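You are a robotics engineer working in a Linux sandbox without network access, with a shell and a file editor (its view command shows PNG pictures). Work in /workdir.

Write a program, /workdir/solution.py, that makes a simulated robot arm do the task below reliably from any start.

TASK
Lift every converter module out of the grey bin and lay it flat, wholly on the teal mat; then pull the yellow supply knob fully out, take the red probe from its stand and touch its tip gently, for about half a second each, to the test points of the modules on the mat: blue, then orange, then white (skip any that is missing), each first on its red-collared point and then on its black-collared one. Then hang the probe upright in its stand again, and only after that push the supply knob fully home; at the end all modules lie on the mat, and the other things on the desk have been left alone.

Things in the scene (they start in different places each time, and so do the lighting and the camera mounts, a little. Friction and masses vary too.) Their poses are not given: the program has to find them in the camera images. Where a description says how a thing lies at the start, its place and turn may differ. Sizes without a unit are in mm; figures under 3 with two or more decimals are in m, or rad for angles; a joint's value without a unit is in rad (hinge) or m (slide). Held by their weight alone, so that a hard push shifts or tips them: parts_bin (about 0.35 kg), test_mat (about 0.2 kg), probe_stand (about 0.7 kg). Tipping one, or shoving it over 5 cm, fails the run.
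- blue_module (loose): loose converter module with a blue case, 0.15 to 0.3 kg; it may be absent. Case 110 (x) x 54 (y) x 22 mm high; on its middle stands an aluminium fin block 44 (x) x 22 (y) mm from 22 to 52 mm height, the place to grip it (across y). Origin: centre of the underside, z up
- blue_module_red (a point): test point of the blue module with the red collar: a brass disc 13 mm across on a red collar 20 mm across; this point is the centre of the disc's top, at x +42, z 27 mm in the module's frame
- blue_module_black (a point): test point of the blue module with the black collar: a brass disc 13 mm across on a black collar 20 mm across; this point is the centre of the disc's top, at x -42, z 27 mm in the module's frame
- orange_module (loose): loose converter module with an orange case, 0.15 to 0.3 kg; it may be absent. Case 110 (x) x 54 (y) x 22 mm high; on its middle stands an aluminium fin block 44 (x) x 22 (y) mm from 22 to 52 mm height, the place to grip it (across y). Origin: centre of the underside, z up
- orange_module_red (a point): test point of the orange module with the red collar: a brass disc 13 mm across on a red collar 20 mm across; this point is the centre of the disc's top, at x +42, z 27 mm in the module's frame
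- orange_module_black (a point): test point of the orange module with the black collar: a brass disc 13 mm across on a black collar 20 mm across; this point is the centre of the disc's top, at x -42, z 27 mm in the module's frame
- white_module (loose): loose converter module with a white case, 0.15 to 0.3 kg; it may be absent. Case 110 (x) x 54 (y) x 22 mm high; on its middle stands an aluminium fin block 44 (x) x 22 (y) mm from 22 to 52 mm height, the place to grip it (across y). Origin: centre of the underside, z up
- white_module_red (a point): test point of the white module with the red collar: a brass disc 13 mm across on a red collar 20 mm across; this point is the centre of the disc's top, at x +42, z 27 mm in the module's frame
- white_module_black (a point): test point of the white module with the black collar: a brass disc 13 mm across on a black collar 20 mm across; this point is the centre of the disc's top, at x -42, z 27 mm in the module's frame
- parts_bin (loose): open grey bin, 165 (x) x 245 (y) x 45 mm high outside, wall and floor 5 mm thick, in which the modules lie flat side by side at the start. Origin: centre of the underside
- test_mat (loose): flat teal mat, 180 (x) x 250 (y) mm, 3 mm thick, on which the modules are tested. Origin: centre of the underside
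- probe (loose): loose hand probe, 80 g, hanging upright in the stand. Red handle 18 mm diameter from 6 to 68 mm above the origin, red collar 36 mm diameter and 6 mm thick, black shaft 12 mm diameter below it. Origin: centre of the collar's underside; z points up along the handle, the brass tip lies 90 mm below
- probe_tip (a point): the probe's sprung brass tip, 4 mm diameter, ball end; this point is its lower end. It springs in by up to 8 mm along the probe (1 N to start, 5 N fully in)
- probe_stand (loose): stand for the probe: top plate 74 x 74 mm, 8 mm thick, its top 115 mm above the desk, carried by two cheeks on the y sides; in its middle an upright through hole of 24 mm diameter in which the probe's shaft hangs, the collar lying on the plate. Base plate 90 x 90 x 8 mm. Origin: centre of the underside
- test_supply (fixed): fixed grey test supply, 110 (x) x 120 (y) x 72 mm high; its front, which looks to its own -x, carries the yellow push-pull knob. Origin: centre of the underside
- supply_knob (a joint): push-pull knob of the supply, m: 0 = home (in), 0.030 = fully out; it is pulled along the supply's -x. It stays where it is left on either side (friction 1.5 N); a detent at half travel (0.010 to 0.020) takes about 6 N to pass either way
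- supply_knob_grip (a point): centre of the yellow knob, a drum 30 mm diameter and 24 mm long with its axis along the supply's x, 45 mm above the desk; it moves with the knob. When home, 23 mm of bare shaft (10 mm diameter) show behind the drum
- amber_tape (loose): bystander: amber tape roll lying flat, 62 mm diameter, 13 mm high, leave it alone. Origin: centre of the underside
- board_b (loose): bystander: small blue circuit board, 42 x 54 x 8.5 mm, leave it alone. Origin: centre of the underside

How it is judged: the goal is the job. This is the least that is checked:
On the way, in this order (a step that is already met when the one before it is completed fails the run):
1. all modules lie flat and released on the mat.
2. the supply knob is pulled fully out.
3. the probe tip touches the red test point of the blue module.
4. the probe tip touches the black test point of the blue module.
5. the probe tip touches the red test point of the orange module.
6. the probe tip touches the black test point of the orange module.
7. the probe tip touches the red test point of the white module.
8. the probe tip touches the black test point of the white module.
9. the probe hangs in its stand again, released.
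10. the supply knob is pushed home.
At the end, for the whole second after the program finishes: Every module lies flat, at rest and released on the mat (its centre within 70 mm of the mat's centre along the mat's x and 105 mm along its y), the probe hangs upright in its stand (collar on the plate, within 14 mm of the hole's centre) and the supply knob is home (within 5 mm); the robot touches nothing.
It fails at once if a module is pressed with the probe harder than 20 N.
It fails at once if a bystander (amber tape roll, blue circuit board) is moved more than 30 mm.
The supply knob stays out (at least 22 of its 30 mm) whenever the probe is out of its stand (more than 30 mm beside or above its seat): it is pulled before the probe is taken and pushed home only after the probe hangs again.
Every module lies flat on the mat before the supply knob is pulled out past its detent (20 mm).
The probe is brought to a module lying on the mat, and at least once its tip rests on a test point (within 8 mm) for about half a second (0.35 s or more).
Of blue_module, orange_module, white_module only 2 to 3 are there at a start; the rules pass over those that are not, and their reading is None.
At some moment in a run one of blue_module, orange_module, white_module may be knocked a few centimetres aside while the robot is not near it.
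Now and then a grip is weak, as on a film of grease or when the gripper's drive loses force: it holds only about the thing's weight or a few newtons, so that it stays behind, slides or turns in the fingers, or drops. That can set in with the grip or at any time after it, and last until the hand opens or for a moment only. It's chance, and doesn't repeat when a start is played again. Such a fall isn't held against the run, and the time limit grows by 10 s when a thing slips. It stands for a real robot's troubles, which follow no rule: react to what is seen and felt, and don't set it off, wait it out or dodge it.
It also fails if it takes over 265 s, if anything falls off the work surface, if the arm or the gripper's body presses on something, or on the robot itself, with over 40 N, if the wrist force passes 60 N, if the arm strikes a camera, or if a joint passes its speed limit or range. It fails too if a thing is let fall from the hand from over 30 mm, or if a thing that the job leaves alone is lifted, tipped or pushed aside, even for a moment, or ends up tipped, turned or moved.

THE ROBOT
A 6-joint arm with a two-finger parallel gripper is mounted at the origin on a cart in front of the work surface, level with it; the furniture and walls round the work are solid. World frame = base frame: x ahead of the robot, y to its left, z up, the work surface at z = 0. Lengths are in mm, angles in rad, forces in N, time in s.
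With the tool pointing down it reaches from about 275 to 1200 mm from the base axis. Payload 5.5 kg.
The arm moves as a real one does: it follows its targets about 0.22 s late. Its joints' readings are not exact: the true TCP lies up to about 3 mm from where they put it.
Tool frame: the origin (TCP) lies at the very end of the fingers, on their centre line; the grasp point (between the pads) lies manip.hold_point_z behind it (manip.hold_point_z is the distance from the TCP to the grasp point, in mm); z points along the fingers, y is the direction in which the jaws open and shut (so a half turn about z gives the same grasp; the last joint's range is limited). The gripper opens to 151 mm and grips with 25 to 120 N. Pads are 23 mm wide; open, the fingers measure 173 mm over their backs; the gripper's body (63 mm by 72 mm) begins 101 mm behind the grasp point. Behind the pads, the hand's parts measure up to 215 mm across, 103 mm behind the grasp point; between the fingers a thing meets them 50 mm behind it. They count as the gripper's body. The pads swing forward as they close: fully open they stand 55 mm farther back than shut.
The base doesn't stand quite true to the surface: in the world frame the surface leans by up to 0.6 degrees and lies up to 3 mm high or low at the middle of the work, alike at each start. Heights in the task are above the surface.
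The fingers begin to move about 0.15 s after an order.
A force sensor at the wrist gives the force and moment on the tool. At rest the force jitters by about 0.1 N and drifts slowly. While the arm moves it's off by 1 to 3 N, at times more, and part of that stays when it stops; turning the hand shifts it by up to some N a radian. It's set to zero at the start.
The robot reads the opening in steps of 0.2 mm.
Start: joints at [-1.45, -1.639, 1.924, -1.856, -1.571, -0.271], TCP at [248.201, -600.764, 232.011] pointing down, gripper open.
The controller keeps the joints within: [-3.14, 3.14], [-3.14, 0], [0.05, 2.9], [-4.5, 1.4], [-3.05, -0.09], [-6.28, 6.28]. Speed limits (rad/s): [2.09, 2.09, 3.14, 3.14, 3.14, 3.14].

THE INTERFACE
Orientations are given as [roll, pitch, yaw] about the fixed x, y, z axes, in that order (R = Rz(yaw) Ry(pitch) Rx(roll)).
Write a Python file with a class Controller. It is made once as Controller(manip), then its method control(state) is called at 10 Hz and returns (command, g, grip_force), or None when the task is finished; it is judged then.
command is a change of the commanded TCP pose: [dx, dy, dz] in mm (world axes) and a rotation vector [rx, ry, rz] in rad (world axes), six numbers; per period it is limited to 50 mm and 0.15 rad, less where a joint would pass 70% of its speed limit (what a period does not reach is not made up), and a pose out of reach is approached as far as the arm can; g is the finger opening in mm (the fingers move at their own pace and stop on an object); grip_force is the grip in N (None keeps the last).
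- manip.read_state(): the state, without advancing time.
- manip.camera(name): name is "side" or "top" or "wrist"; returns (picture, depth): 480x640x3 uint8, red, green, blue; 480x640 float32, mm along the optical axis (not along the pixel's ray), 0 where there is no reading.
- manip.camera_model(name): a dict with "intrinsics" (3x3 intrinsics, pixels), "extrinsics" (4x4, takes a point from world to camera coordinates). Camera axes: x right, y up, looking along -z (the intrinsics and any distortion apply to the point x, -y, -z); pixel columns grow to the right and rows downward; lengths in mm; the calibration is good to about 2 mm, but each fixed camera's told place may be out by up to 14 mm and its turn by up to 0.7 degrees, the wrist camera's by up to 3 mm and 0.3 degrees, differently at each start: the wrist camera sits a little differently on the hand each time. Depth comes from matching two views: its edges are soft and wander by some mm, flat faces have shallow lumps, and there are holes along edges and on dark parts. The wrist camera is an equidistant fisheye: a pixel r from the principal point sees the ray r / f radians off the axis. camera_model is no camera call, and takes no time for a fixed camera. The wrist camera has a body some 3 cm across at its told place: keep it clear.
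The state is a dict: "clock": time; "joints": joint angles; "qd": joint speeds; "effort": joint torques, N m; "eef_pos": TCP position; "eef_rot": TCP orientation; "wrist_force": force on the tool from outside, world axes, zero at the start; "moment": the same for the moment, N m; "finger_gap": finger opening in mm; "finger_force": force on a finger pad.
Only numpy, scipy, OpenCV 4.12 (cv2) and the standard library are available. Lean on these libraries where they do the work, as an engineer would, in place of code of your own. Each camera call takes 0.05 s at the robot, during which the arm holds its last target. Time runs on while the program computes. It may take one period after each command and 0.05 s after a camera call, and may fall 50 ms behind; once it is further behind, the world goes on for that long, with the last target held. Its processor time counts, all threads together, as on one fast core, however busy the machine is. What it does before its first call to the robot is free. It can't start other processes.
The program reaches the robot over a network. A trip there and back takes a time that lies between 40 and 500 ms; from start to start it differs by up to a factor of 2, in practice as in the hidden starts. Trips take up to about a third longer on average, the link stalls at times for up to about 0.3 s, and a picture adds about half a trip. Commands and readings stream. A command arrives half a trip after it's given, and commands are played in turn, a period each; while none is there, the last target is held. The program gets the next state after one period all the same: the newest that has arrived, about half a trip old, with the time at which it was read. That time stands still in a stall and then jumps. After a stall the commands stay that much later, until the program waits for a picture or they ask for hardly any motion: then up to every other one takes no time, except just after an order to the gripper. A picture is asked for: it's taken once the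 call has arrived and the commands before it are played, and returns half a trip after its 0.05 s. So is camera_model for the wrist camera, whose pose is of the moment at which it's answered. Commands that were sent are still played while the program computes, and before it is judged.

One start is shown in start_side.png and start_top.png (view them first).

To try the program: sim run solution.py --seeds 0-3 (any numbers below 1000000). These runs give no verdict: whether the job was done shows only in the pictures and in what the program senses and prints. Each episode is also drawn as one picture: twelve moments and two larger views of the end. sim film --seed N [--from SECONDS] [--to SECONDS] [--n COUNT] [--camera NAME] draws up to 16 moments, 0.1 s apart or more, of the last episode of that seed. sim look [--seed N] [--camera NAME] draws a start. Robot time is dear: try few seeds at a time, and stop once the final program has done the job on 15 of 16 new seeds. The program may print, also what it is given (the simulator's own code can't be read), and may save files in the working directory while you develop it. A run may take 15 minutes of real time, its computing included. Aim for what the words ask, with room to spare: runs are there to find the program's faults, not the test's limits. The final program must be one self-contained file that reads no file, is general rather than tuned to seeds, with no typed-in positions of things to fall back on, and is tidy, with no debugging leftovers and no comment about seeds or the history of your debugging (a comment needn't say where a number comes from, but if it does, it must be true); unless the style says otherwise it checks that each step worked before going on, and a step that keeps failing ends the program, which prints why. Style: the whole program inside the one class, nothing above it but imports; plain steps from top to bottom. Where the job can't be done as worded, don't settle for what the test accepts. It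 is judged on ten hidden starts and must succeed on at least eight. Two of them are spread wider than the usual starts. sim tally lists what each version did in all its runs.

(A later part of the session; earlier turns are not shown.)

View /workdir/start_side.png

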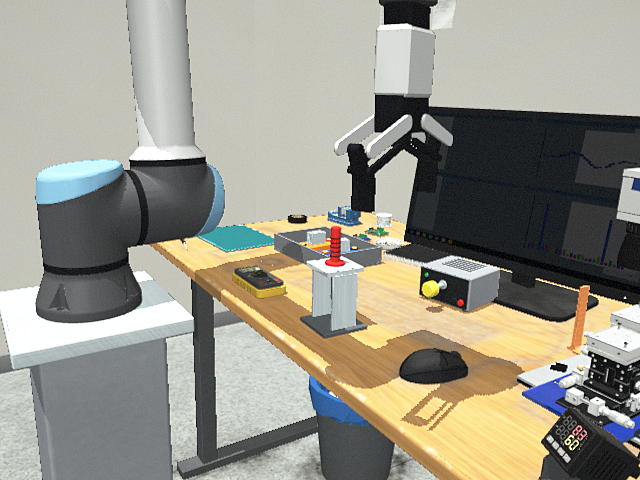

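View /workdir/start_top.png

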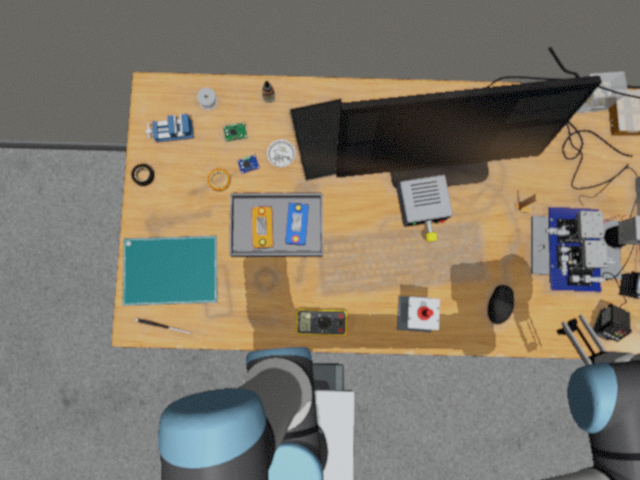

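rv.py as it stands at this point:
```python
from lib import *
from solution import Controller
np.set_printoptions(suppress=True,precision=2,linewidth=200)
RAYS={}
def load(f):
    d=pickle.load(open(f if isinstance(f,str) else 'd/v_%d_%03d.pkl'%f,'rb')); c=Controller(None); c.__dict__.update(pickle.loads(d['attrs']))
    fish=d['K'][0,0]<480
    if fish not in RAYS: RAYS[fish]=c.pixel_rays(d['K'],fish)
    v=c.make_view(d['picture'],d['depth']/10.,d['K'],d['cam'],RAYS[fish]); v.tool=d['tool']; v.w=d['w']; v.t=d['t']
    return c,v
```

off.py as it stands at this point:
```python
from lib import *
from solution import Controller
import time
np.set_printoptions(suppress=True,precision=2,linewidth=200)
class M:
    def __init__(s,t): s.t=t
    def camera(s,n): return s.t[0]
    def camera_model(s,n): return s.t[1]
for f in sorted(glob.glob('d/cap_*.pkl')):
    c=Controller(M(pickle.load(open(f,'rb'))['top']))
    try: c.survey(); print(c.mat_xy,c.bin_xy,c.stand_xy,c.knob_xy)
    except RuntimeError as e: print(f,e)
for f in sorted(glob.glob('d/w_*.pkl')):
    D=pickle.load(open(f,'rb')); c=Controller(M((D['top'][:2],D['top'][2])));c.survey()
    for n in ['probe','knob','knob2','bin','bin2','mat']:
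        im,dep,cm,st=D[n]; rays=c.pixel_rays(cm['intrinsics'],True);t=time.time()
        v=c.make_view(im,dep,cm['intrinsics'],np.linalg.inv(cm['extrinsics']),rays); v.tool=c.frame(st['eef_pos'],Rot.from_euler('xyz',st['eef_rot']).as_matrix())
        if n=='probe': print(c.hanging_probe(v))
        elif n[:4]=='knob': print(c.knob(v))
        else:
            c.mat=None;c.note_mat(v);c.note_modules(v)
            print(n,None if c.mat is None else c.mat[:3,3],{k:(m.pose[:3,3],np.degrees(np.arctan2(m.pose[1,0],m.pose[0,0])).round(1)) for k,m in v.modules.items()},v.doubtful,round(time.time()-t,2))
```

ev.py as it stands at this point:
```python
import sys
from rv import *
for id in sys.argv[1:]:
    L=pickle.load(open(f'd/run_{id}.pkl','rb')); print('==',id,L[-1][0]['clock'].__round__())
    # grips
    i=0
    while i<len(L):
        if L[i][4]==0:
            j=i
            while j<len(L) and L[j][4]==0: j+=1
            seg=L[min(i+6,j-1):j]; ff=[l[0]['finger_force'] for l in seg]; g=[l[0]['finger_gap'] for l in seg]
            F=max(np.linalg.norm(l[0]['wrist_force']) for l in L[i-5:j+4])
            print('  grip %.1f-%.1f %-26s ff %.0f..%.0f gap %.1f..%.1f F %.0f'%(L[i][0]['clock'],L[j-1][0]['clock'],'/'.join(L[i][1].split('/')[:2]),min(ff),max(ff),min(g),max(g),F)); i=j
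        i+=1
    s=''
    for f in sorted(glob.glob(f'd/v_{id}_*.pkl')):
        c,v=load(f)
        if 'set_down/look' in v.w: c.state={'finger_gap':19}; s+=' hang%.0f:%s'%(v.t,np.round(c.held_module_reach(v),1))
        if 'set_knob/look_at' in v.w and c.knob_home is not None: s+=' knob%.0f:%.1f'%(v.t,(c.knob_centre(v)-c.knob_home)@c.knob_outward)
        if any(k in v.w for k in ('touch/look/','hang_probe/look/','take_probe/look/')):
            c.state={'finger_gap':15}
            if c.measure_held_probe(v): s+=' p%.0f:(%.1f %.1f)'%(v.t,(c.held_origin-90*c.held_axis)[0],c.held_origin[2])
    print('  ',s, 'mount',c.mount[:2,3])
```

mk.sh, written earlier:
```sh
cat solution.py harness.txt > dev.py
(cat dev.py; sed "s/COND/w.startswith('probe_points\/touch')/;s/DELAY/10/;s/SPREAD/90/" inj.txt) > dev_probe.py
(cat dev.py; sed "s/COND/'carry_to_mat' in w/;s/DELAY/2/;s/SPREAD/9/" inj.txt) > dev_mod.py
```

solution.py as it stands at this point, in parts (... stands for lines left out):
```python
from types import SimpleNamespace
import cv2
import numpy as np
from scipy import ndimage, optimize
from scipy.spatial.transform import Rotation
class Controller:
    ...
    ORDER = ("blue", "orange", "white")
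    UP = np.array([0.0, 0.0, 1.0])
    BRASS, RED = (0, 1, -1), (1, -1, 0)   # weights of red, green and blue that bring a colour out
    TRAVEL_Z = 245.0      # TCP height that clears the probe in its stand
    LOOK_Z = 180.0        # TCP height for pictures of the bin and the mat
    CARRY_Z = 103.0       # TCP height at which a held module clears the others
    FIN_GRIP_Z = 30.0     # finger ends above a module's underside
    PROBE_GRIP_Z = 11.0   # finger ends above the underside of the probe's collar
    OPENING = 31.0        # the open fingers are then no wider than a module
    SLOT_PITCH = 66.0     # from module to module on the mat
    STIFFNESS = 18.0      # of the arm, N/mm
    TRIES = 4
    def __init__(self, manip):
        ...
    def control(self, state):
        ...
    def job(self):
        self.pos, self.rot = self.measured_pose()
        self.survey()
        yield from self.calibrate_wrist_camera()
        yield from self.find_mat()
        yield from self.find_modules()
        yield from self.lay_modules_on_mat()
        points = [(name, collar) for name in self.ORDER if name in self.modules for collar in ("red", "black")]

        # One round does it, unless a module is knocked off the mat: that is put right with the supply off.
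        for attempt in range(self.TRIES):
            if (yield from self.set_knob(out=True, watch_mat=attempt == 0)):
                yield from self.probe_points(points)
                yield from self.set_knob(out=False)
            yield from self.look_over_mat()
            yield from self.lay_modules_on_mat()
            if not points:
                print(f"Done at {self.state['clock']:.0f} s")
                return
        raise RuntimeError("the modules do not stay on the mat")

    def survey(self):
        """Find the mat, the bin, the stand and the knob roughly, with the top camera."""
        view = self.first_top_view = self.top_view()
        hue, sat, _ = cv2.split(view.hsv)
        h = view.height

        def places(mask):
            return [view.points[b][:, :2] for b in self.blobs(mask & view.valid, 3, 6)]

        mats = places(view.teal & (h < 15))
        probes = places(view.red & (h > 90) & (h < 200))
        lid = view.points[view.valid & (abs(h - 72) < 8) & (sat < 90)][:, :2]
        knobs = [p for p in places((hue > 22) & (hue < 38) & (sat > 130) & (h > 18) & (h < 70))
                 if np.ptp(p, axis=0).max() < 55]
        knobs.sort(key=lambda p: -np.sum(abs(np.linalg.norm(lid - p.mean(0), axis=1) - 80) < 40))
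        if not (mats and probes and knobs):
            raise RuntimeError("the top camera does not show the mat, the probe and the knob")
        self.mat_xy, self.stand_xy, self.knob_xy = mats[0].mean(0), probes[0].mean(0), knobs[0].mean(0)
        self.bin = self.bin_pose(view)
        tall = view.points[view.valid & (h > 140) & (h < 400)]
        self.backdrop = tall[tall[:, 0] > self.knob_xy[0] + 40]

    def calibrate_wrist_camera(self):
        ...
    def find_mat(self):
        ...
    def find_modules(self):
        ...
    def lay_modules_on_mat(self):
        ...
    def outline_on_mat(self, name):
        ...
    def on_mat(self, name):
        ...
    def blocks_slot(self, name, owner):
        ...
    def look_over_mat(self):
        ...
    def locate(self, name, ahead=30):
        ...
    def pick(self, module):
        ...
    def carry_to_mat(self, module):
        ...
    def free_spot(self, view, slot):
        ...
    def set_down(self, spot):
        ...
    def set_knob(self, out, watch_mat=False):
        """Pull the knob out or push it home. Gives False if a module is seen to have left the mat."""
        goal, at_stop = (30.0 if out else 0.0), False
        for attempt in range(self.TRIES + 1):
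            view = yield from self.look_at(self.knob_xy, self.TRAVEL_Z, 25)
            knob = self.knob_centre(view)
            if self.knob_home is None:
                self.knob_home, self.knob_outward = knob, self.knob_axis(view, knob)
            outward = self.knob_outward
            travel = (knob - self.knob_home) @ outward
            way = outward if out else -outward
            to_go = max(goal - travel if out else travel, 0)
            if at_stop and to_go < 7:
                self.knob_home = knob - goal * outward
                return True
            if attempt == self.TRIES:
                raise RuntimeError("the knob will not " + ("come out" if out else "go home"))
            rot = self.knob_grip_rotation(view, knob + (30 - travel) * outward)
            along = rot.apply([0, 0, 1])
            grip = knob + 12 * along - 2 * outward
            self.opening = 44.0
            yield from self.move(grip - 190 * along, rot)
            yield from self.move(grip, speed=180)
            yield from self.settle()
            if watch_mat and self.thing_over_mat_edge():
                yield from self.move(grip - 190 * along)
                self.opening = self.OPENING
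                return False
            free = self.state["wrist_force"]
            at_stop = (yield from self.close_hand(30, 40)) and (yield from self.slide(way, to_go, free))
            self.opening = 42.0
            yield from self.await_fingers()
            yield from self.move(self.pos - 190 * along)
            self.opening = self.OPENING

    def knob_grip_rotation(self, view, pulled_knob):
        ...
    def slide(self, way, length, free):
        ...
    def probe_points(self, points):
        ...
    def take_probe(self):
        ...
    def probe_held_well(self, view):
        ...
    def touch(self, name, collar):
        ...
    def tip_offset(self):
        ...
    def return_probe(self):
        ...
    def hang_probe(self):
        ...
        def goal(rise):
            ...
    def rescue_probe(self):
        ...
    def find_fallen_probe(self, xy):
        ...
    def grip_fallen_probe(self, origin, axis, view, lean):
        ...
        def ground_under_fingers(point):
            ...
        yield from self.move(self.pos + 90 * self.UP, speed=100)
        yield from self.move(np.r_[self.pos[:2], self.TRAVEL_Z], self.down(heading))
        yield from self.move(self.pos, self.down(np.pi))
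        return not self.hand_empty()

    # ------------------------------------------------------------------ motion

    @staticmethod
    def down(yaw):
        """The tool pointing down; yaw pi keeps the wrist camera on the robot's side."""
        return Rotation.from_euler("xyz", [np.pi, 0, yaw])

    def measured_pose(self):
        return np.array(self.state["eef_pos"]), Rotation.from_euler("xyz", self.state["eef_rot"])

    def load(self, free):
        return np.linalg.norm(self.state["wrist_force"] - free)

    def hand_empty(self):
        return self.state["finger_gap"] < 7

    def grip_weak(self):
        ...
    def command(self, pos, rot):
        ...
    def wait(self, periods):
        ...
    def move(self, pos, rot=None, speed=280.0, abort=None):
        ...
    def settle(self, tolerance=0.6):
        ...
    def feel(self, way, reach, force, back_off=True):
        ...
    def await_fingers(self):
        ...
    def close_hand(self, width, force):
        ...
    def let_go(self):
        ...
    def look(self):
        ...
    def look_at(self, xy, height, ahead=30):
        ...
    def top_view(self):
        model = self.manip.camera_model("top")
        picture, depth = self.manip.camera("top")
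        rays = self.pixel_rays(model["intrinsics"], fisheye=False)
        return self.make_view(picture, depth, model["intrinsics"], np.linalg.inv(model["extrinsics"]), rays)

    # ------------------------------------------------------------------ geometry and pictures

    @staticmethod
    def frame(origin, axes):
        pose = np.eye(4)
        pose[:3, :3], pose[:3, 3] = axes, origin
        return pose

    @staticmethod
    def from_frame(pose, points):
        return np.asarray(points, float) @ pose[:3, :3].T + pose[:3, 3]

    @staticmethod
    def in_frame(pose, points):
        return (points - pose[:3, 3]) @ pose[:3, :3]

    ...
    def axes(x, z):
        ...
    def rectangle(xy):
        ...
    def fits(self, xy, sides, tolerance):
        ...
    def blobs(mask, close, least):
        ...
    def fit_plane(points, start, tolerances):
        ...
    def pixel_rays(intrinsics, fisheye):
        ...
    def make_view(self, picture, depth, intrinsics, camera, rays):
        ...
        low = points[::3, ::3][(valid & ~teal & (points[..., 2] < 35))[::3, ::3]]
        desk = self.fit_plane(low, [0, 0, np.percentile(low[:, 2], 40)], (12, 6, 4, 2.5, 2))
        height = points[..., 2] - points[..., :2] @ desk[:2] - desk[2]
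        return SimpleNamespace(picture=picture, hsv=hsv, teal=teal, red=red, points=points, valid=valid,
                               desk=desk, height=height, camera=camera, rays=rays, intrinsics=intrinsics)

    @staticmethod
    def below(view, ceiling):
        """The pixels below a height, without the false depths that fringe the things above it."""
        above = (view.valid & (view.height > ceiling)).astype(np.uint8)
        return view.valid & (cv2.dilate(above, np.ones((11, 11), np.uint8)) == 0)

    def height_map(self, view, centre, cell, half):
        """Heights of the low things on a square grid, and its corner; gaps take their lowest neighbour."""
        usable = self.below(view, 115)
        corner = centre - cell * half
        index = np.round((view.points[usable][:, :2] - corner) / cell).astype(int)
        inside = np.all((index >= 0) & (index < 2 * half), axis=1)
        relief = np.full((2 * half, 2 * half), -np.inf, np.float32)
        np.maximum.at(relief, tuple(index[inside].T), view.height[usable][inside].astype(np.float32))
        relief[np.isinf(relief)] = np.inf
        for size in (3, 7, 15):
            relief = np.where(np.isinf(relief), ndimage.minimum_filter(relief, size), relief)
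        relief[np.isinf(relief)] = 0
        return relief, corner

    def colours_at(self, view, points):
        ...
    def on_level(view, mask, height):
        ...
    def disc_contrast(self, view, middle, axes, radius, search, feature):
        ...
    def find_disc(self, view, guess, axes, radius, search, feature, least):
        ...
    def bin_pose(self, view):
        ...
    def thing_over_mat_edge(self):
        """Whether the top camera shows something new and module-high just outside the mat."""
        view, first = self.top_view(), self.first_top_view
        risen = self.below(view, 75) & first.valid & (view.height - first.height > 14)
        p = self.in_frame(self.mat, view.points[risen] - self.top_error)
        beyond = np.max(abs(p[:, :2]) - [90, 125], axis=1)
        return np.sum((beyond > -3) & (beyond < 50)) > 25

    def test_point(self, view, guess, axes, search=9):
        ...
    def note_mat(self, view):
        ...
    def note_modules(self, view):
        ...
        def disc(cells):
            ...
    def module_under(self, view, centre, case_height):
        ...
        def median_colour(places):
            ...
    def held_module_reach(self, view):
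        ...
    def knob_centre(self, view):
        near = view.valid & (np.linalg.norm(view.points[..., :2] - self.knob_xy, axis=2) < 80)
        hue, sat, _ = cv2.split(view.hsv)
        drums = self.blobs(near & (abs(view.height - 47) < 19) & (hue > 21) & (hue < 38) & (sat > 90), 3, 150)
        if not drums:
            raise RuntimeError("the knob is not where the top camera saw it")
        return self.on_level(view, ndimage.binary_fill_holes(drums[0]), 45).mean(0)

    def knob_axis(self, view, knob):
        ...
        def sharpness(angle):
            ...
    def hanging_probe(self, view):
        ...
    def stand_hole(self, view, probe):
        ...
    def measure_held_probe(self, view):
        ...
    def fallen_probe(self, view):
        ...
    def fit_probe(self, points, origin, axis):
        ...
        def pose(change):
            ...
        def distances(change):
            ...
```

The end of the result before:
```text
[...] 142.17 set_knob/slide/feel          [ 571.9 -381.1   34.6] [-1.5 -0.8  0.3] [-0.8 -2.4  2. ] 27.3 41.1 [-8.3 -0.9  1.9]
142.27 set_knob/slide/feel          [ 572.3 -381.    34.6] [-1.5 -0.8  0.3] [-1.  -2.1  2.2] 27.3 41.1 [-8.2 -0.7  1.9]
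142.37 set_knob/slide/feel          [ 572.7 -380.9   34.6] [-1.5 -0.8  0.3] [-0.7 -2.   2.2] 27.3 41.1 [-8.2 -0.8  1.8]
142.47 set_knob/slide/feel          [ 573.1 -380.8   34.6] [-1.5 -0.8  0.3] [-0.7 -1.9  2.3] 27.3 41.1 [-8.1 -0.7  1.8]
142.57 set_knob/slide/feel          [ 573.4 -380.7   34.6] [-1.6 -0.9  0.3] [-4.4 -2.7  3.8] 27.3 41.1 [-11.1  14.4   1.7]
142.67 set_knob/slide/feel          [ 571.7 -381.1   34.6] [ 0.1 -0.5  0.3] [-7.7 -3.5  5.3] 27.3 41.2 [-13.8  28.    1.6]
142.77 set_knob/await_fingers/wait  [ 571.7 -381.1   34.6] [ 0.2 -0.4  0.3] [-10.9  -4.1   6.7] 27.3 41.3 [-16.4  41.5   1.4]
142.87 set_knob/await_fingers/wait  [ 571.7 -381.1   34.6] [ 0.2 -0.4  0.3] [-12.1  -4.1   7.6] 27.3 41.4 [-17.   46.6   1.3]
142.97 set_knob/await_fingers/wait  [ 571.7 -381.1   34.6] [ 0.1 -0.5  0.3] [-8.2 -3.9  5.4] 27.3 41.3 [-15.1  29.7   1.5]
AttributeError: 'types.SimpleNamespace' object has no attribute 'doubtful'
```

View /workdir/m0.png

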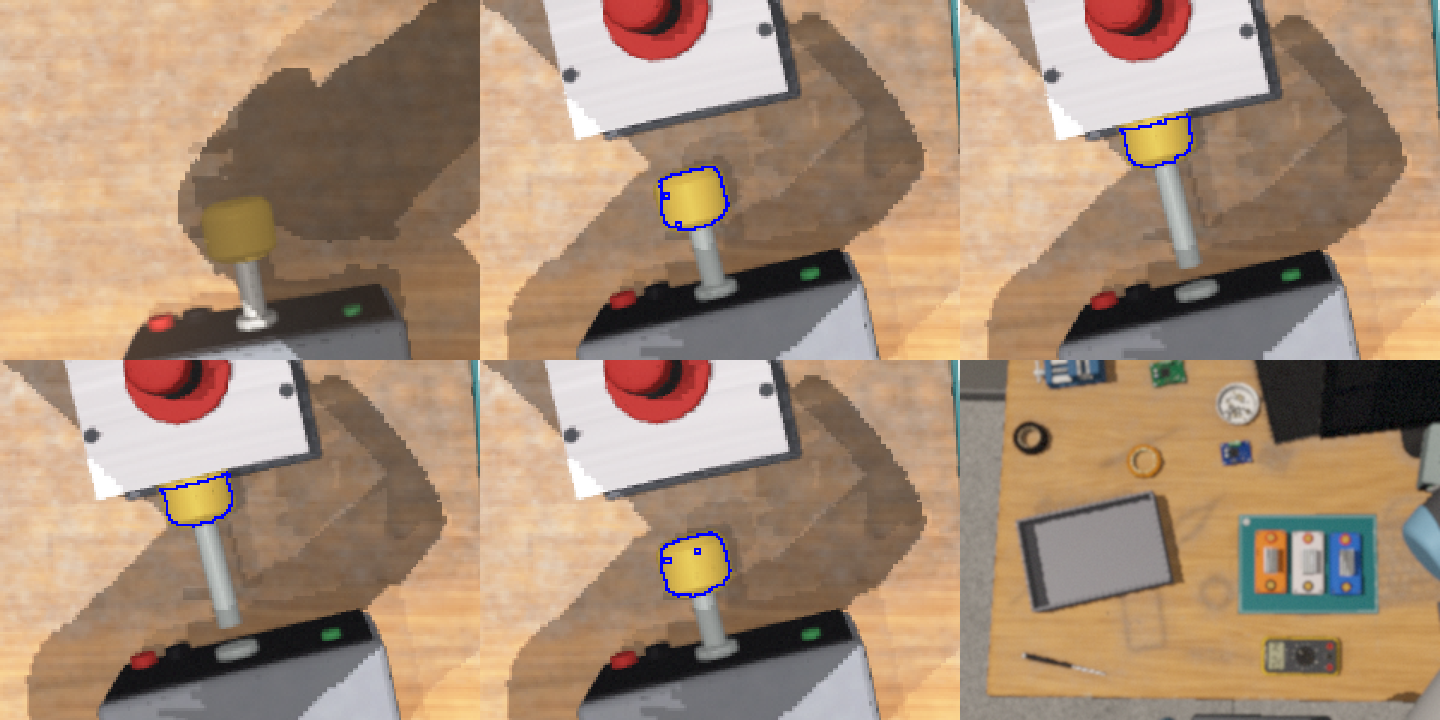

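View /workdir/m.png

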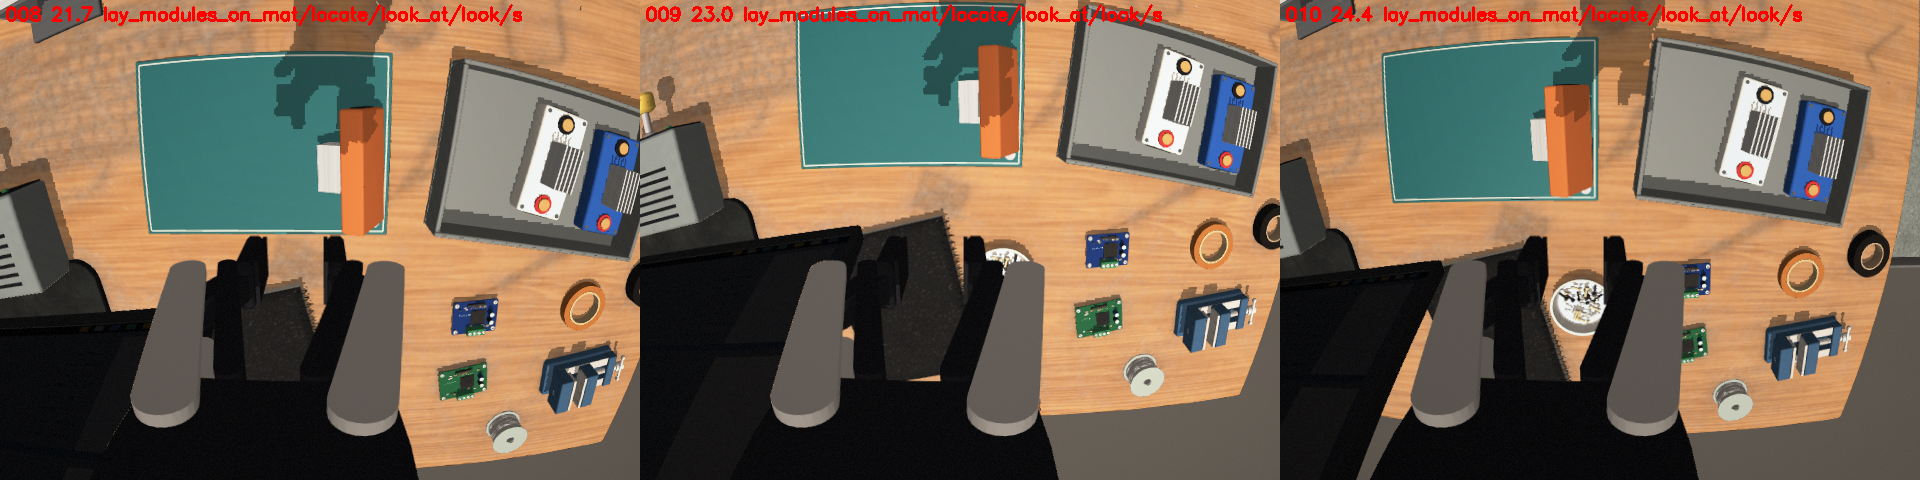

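```bash
cd /workdir; python3 - <<'E'
exec(open('ed.py').read())
rep('''        hue, sat, _ = cv2.split(view.hsv)
        h = view.height
''','''        h = view.height
''')
rep("& (sat < 90)][:, :2]","& (view.hsv[..., 1] < 90)][:, :2]")
rep('''        knobs = [p for p in places((hue > 22) & (hue < 38) & (sat > 130) & (h > 18) & (h < 70))
                 if np.ptp(p, axis=0).max() < 55]
''','''        knobs = [p for p in places(self.yellow(view) & (h > 18) & (h < 70)) if np.ptp(p, axis=0).max() < 55]
''')
cut("        hue, sat, _ = cv2.split(view.hsv)\n        drums","        if not drums",'''        drums = self.blobs(near & (abs(view.height - 47) < 19) & self.yellow(view), 3, 150)
''')
rep('''    def height_map(self''','''    @staticmethod
    def yellow(view):
        """The pixels that are yellower than the wood of the desk is in this light."""
        colours = cv2.blur(view.picture, (3, 3)).astype(np.float32)
        yellowness = colours @ np.float32([-1, 2, -1]) / (colours.sum(axis=2) + 30)
        warm = view.valid & (view.hsv[..., 0] < 40) & (view.hsv[..., 1] > 80)
        return warm & (yellowness > min(np.median(yellowness[warm & (view.height < 5)]), 0.06) + 0.035)

    def height_map(self''')
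rep("self.look_at(self.knob_xy, self.TRAVEL_Z, 25)","self.look_at(self.knob_xy, self.TRAVEL_Z, 60)")
rep('''    def below(view, ceiling):''','''    def below(view, ceiling, fringe=5):''')
rep("np.ones((11, 11), np.uint8)","np.ones((2 * fringe + 1,) * 2, np.uint8)")
rep("risen = self.below(view, 75) & first.valid & (view.height - first.height > 14)","risen = ndimage.binary_opening(self.below(view, 75, 9) & first.valid & (view.height - first.height > 14))")
save()
E
python3 - <<'E'
from rv import *
o=[]
for f in sorted(glob.glob('d/v_*.pkl')+glob.glob('old/v_*.pkl')):
    d=pickle.load(open(f,'rb'))
    if d['K'][0,0]>480:
        c,v=load(f)
        if d['t']<1:
            c.top_view=lambda:v; c.survey(); first=v; y=c.yellow(v)&(v.height>18)&(np.linalg.norm(v.points[...,:2]-c.knob_xy,axis=2)<30); print(f,c.knob_xy,y.sum())
        else:
            c.first_top_view=first; c.top_view=lambda:v
            for fr in (5,9):
                risen = c.below(v, 75,fr) & first.valid & (v.height - first.height > 14)
                p=c.in_frame(c.mat,v.points[risen]-c.top_error); b=np.max(abs(p[:,:2])-[90,125],axis=1); print('   top',fr,np.sum((b>-3)&(b<50)),end='')
            print(c.thing_over_mat_edge())
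    elif 'set_knob' in d['w']:
        c,v=load(f)
        m=(np.linalg.norm(v.points[...,:2]-c.knob_xy,axis=2)<80)&(abs(v.height-47)<19)&c.yellow(v)
        im=v.picture[...,::-1].copy(); im[m&~cv2.erode(m.astype(np.uint8),np.ones((3,3))).astype(bool)]=(255,0,0)
        o.append(cv2.resize(im[90:190,260:360],(200,200),interpolation=0))
o=o[::2][:40]
while len(o)%8:o.append(o[0]*0)
cv2.imwrite('m.png',np.vstack([np.hstack(o[i:i+8]) for i in range(0,len(o),8)]))
E
sed -i '/^for f in sorted(glob.glob(.d\/w_/,$d' off.py; sed -i 's/c.bin_xy/c.bin[:2,3]/' off.py; python3 off.py
```

View /workdir/m.png

```text
d/v_21631_000.pkl [ 580.33 -318.01] 109
   top 5 9   top 9 9False
d/v_25066_000.pkl [ 559.45 -338.69] 122
   top 5 48   top 9 12False
d/v_74033_000.pkl [ 556.98 -357.83] 111
d/v_7609_000.pkl [ 602.97 -326.96] 7
   top 5 15   top 9 6False
d/v_84981_000.pkl [ 593.38 -343.05] 7
d/v_87192_000.pkl [ 583.77 -356.11] 116
   top 5 11   top 9 9False
d/v_93696_000.pkl [ 573.38 -329.64] 114
   top 5 21   top 9 21False
d/v_9716_000.pkl [ 569.65 -352.49] 107
   top 5 8   top 9 8False
old/v_14602_000.pkl [ 565.04 -324.85] 100
old/v_21631_000.pkl [ 580.33 -318.01] 109
old/v_28187_000.pkl [ 544.61 -370.88] 97
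old/v_53106_000.pkl [ 560.48 -341.15] 93
old/v_80527_000.pkl [ 583.88 -373.92] 106
old/v_872_000.pkl [ 600.28 -307.81] 6
old/v_93696_000.pkl [ 573.38 -329.64] 114
old/v_9716_000.pkl [ 569.65 -352.49] 107
[540.72 -52.86] [560.72 275.14] [ 431.24 -388.13] [ 586.97 -338.5 ]
[525.55 321.6 ] [561.55 -18.4 ] [ 423.11 -353.99] [ 607.14 -289.79]
[436.32 210.36] [ 536.32 -121.64] [ 360.58 -259.69] [ 612.24 -340.54]
[543.08 319.24] [595.08  19.24] [ 394.31 -370.07] [ 588.01 -343.05]
[465.59 323.46] [513.59   3.46] [ 420.7 -356.7] [ 566.95 -342.32]
[549.1  -82.52] [461.1  213.48] [ 305.19 -393.91] [ 547.89 -377.02]
[496.   -90.08] [444.   261.92] [ 362.91 -351.35] [ 573.5 -366.1]
[516.01 319.63] [524.01 -16.37] [ 318.31 -351.78] [ 569.37 -334.6 ]
[511.77 231.51] [ 515.77 -164.49] [ 330.6  -292.14] [ 556.01 -372.  ]
[544.49 297.62] [584.49 -42.38] [ 480.79 -357.77] [ 591.93 -322.99]
[ 490.17 -117.53] [450.17 238.47] [ 310.83 -342.62] [ 566.34 -321.72]
[484.96  40.68] [524.96 348.68] [ 404.07 -338.19] [ 560.97 -316.25]
[435.08 198.22] [ 495.08 -121.78] [ 497.69 -384.16] [ 580.34 -318.02]
[485.82 358.31] [529.82  54.31] [ 464.56 -286.32] [ 551.24 -342.07]
[501.37 -94.9 ] [589.37 201.1 ] [ 498.03 -405.3 ] [ 602.46 -301.2 ]
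[432.12 340.73] [580.12  40.73] [ 462.5  -357.86] [ 560.49 -341.16]
[504.1 -21.6] [528.1 302.4] [ 337.17 -367.67] [ 590.8  -328.86]
[503.62 -95.38] [483.62 276.62] [ 431.18 -314.41] [ 579.   -356.33]
```

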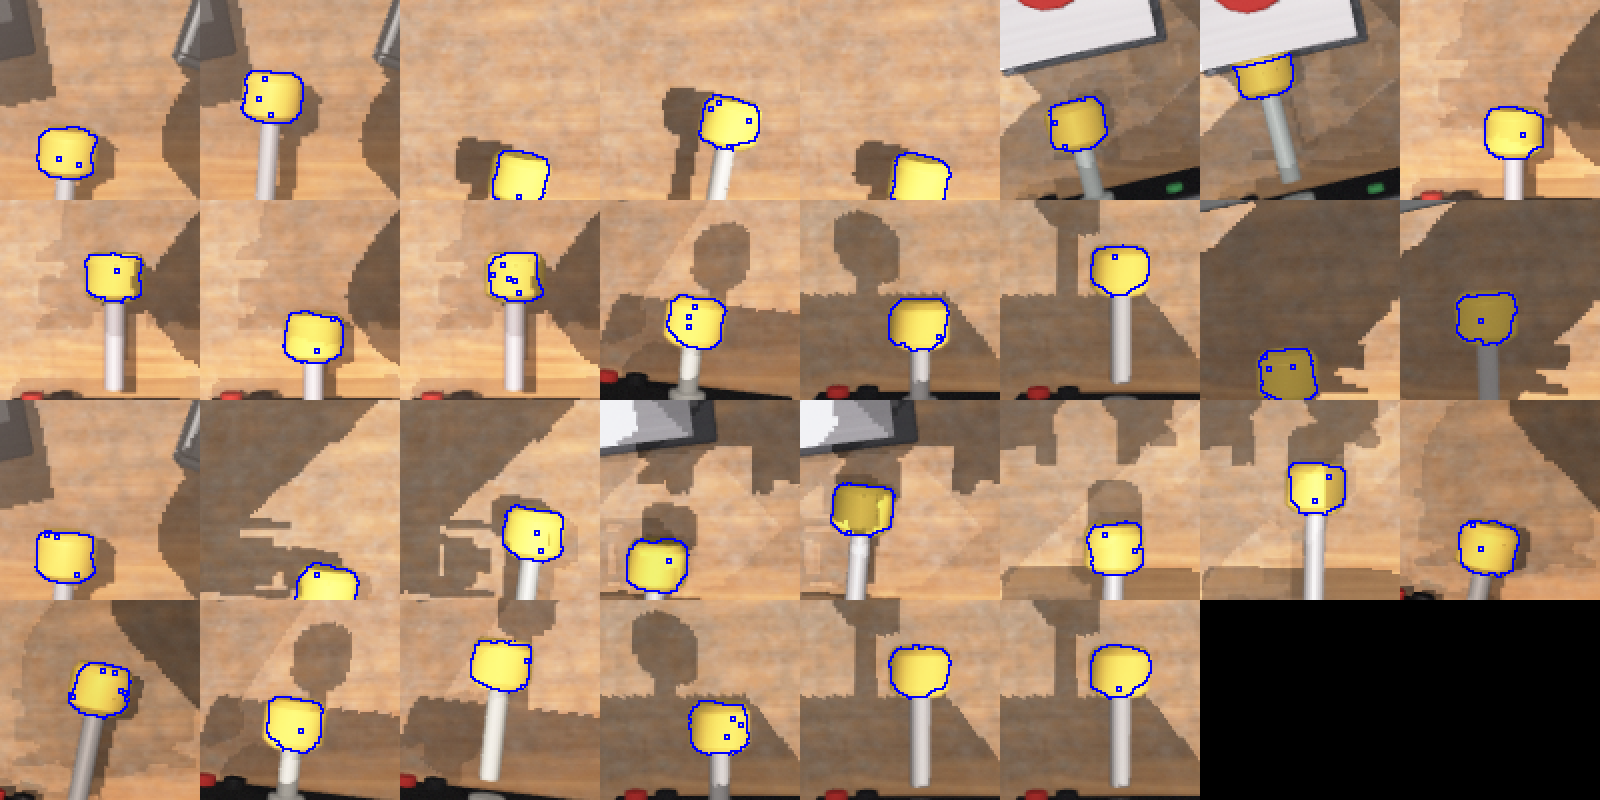

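```bash
cd /workdir; python3 - <<'E'
exec(open('ed.py').read())
rep("key=lambda p: -np.sum(abs(","key=lambda p: -len(p) * np.sum(abs(")
rep('''        drums = self.blobs(near & (abs(view.height - 47) < 19) & self.yellow(view), 3, 150)
''','''        yellow = self.yellow(view)
        drums = self.blobs(near & (abs(view.height - 47) < 19) & yellow, 3, 150)
''')
rep('''        return self.on_level(view, ndimage.binary_fill_holes(drums[0]), 45).mean(0)''','''        outline = ndimage.binary_dilation(drums[0], iterations=3, mask=yellow)
        return self.on_level(view, outline, 45).mean(0)''')
rep("warm = view.valid & (view.hsv[..., 0] < 40) & (view.hsv[..., 1] > 80)","warm = (view.hsv[..., 0] < 40) & (view.hsv[..., 1] > 80)")
rep("        return warm & (yellowness > min(np.median(yellowness[warm & (view.height < 5)]), 0.06) + 0.035)","""        wood = np.median(yellowness[warm & view.valid & (view.height < 5)])
        return warm & (yellowness > wood + 0.035)""")
cut("        view, first = self.top_view()","        p = self.in_frame(self.mat, view.points[risen]",'''        view, first = self.top_view(), self.first_top_view
        before = ndimage.maximum_filter(np.where(first.valid, first.height, 0), 5)
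        risen = ndimage.binary_opening(self.below(view, 75, 9) & (view.height - before > 10))
''')
rep('''                yield from self.probe_points(points)
                yield from self.set_knob(out=False)
''','''                if attempt or not self.thing_over_mat_edge():
                    yield from self.probe_points(points)
                yield from self.set_knob(out=False)
''')
save()
E
python3 - <<'E'
from rv import *
for f in sorted(glob.glob('d/v_*.pkl')+glob.glob('old/v_*.pkl')):
    d=pickle.load(open(f,'rb'))
    if d['K'][0,0]>480:
        c,v=load(f)
        if d['t']<1:
            c.top_view=lambda:v; c.survey(); first=v; y=c.yellow(v)&v.valid&(v.height>18)&(np.linalg.norm(v.points[...,:2]-c.knob_xy,axis=2)<30); print('\n',f,c.knob_xy,y.sum(),end=' ')
        else:
            before = cv2.dilate(np.where(first.valid, first.height, 0),np.ones((5,5)))
            risen = c.below(v, 75,9)  & (v.height - before > 10)
            p=c.in_frame(c.mat,v.points[risen]-c.top_error); b=np.max(abs(p[:,:2])-[90,125],axis=1); print('   top',np.sum((b>-3)&(b<50)),np.sum(b<0),end=' ')
    elif 'set_knob' in d['w']:
        c,v=load(f); k=c.knob_centre(v)
        if c.knob_home is None: k0=k; ax=c.axes(c.knob_axis(v,k),c.UP)
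        else: print(((k-k0)@ax)[:2].round(1),end=' ')
E
python3 off.py | awk '{print $(NF-1),$NF}' | tr '\n' ' '; rm -r old; mkdir old; mv d/run_* d/v_* old/; sh mk.sh; sim run dev.py --seeds 47,49,51-56 | tee out.txt | grep -v drawn; python3 ev.py $(grep -o 'id [0-9]*' out.txt | cut -c4-) | grep -v 'ff [3456][0-9]\.\.'
```

```text

 d/v_21631_000.pkl [ 580.33 -318.01] 109    top 0 1609 [27.6 -0. ] [27.8 -0.2] [-2.4 -0.2] 
 d/v_25066_000.pkl [ 559.45 -338.69] 122    top 0 2024 [ 0.1 -0.1] [28. -0.] [27.6 -0.3] [-1.8 -0.2] 
 d/v_74033_000.pkl [ 556.98 -357.83] 111 
 d/v_7609_000.pkl [ 574.26 -373.18] 113    top 0 2169 [24.8 -0.5] [25.  -0.4] [-2.7 -0.4] 
 d/v_84981_000.pkl [ 561.34 -386.9 ] 97 
 d/v_87192_000.pkl [ 583.77 -356.11] 116    top 0 1411 [27.7 -0.2] [27.8 -0.1] [-2.3 -0.1] [-2.1  0.1] [28.  -0.1] [27.8 -0.1] [-2.2 -0.1] 
 d/v_93696_000.pkl [ 573.38 -329.64] 114    top 2 1427 [29.1 -0.1] 
 d/v_9716_000.pkl [ 569.65 -352.49] 107    top 1 1967 [26.7 -0.6] [26.8 -0.6] [-3.2 -0.3] 
 old/v_14602_000.pkl [ 565.04 -324.85] 100 [29.1  0. ] [28.6  0. ] [-1.1 -0.2] 
 old/v_21631_000.pkl [ 580.33 -318.01] 109 [27.5 -0.4] 
 old/v_28187_000.pkl [ 544.61 -370.88] 97 [29.1 -0.1] [28.9 -0. ] [-0.6  0.1] 
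 old/v_53106_000.pkl [ 560.48 -341.15] 93 [27.6 -0.2] [27.7 -0.3] [-2.3 -0.3] 
 old/v_80527_000.pkl [ 583.88 -373.92] 106 [29.4 -0.3] [29.3 -0.2] [-0.7 -0.4] 
 old/v_872_000.pkl [ 555.28 -334.51] 104 [28.6 -0.2] [28.5 -0.4] [-1.  -0.2] 
 old/v_93696_000.pkl [ 573.38 -329.64] 114 [29.1 -0. ] [28.7 -0.1] [-0.6 -0.3] 
 old/v_9716_000.pkl [ 569.65 -352.49] 107 [26.9 -0.1] [26.9 -0.1] [26.9 -0.1] [27.  0.] -338.5 ] 572. -328.09] -377.7 ] 588.01 -343.05] 566.95 -342.32] 547.89 -377.02] 573.5 -366.1] -334.6 ] -372. ] 591.93 -322.99] 566.34 -321.72] 560.97 -316.25] 580.34 -318.02] 551.24 -342.07] 559.92 -331.05] 560.49 -341.16] 555.86 -371.35] 579. -356.33] seed 47: ran (148.54 s, 0.28 s of it while the program computed)
  peaks (forces smoothed over 0.04 s; joint_speed as a share of its limit): {'wrist_N': 14.53, 'joint_speed': 0.37}
  printed:
    id 7609
    Done at 147 s
seed 49: ran (122.17 s, 0.17 s of it while the program computed)
  peaks (forces smoothed over 0.04 s; joint_speed as a share of its limit): {'wrist_N': 17.7, 'joint_speed': 0.46}
  printed:
    id 74033
    Done at 121 s
seed 51: ran (157.79 s, 0.16 s of it while the program computed)
  peaks (forces smoothed over 0.04 s; joint_speed as a share of its limit): {'wrist_N': 16.56, 'joint_speed': 0.37}
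  printed:
    id 70581
    Done at 156 s
seed 52: ran (142.9 s, 0.25 s of it while the program computed)
  peaks (forces smoothed over 0.04 s; joint_speed as a share of its limit): {'wrist_N': 16.85, 'joint_speed': 0.37}
  printed:
    id 60027
    Done at 142 s
seed 53: ran (151.62 s, 0.22 s of it while the program computed)
  peaks (forces smoothed over 0.04 s; joint_speed as a share of its limit): {'wrist_N': 19.79, 'joint_speed': 0.37}
  printed:
    id 82388
    Done at 150 s
seed 54: ran (138.98 s, 0.27 s of it while the program computed)
  peaks (forces smoothed over 0.04 s; joint_speed as a share of its limit): {'wrist_N': 24.24, 'joint_speed': 0.37}
  printed:
    id 1848
    Done at 138 s
seed 55: ran (122.96 s, 0.21 s of it while the program computed)
  peaks (forces smoothed over 0.04 s; joint_speed as a share of its limit): {'wrist_N': 17.62, 'joint_speed': 0.37}
  printed:
    id 74466
    Done at 122 s
seed 56: ran (119.69 s, 0.25 s of it while the program computed)
  peaks (forces smoothed over 0.04 s; joint_speed as a share of its limit): {'wrist_N': 22.49, 'joint_speed': 0.37}
  printed:
    id 68550
    Done at 118 s
8 run
== 7609 147
  grip 35.6-44.6 lay_modules_on_mat/pick    ff 14..66 gap 17.9..21.3 F 10
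Traceback (most recent call last):
  File "/workdir/ev.py", line 19, in <module>
    if 'set_knob/look_at' in v.w and c.knob_home is not None: s+=' knob%.0f:%.1f'%(v.t,(c.knob_centre(v)-c.knob_home)@c.knob_outward)
                                                                                        ~~~~~~~~~~~~~^^^
  File "/workdir/solution.py", line 872, in knob_centre
    raise RuntimeError("the knob is not where the top camera saw it")
RuntimeError: the knob is not where the top camera saw it
```

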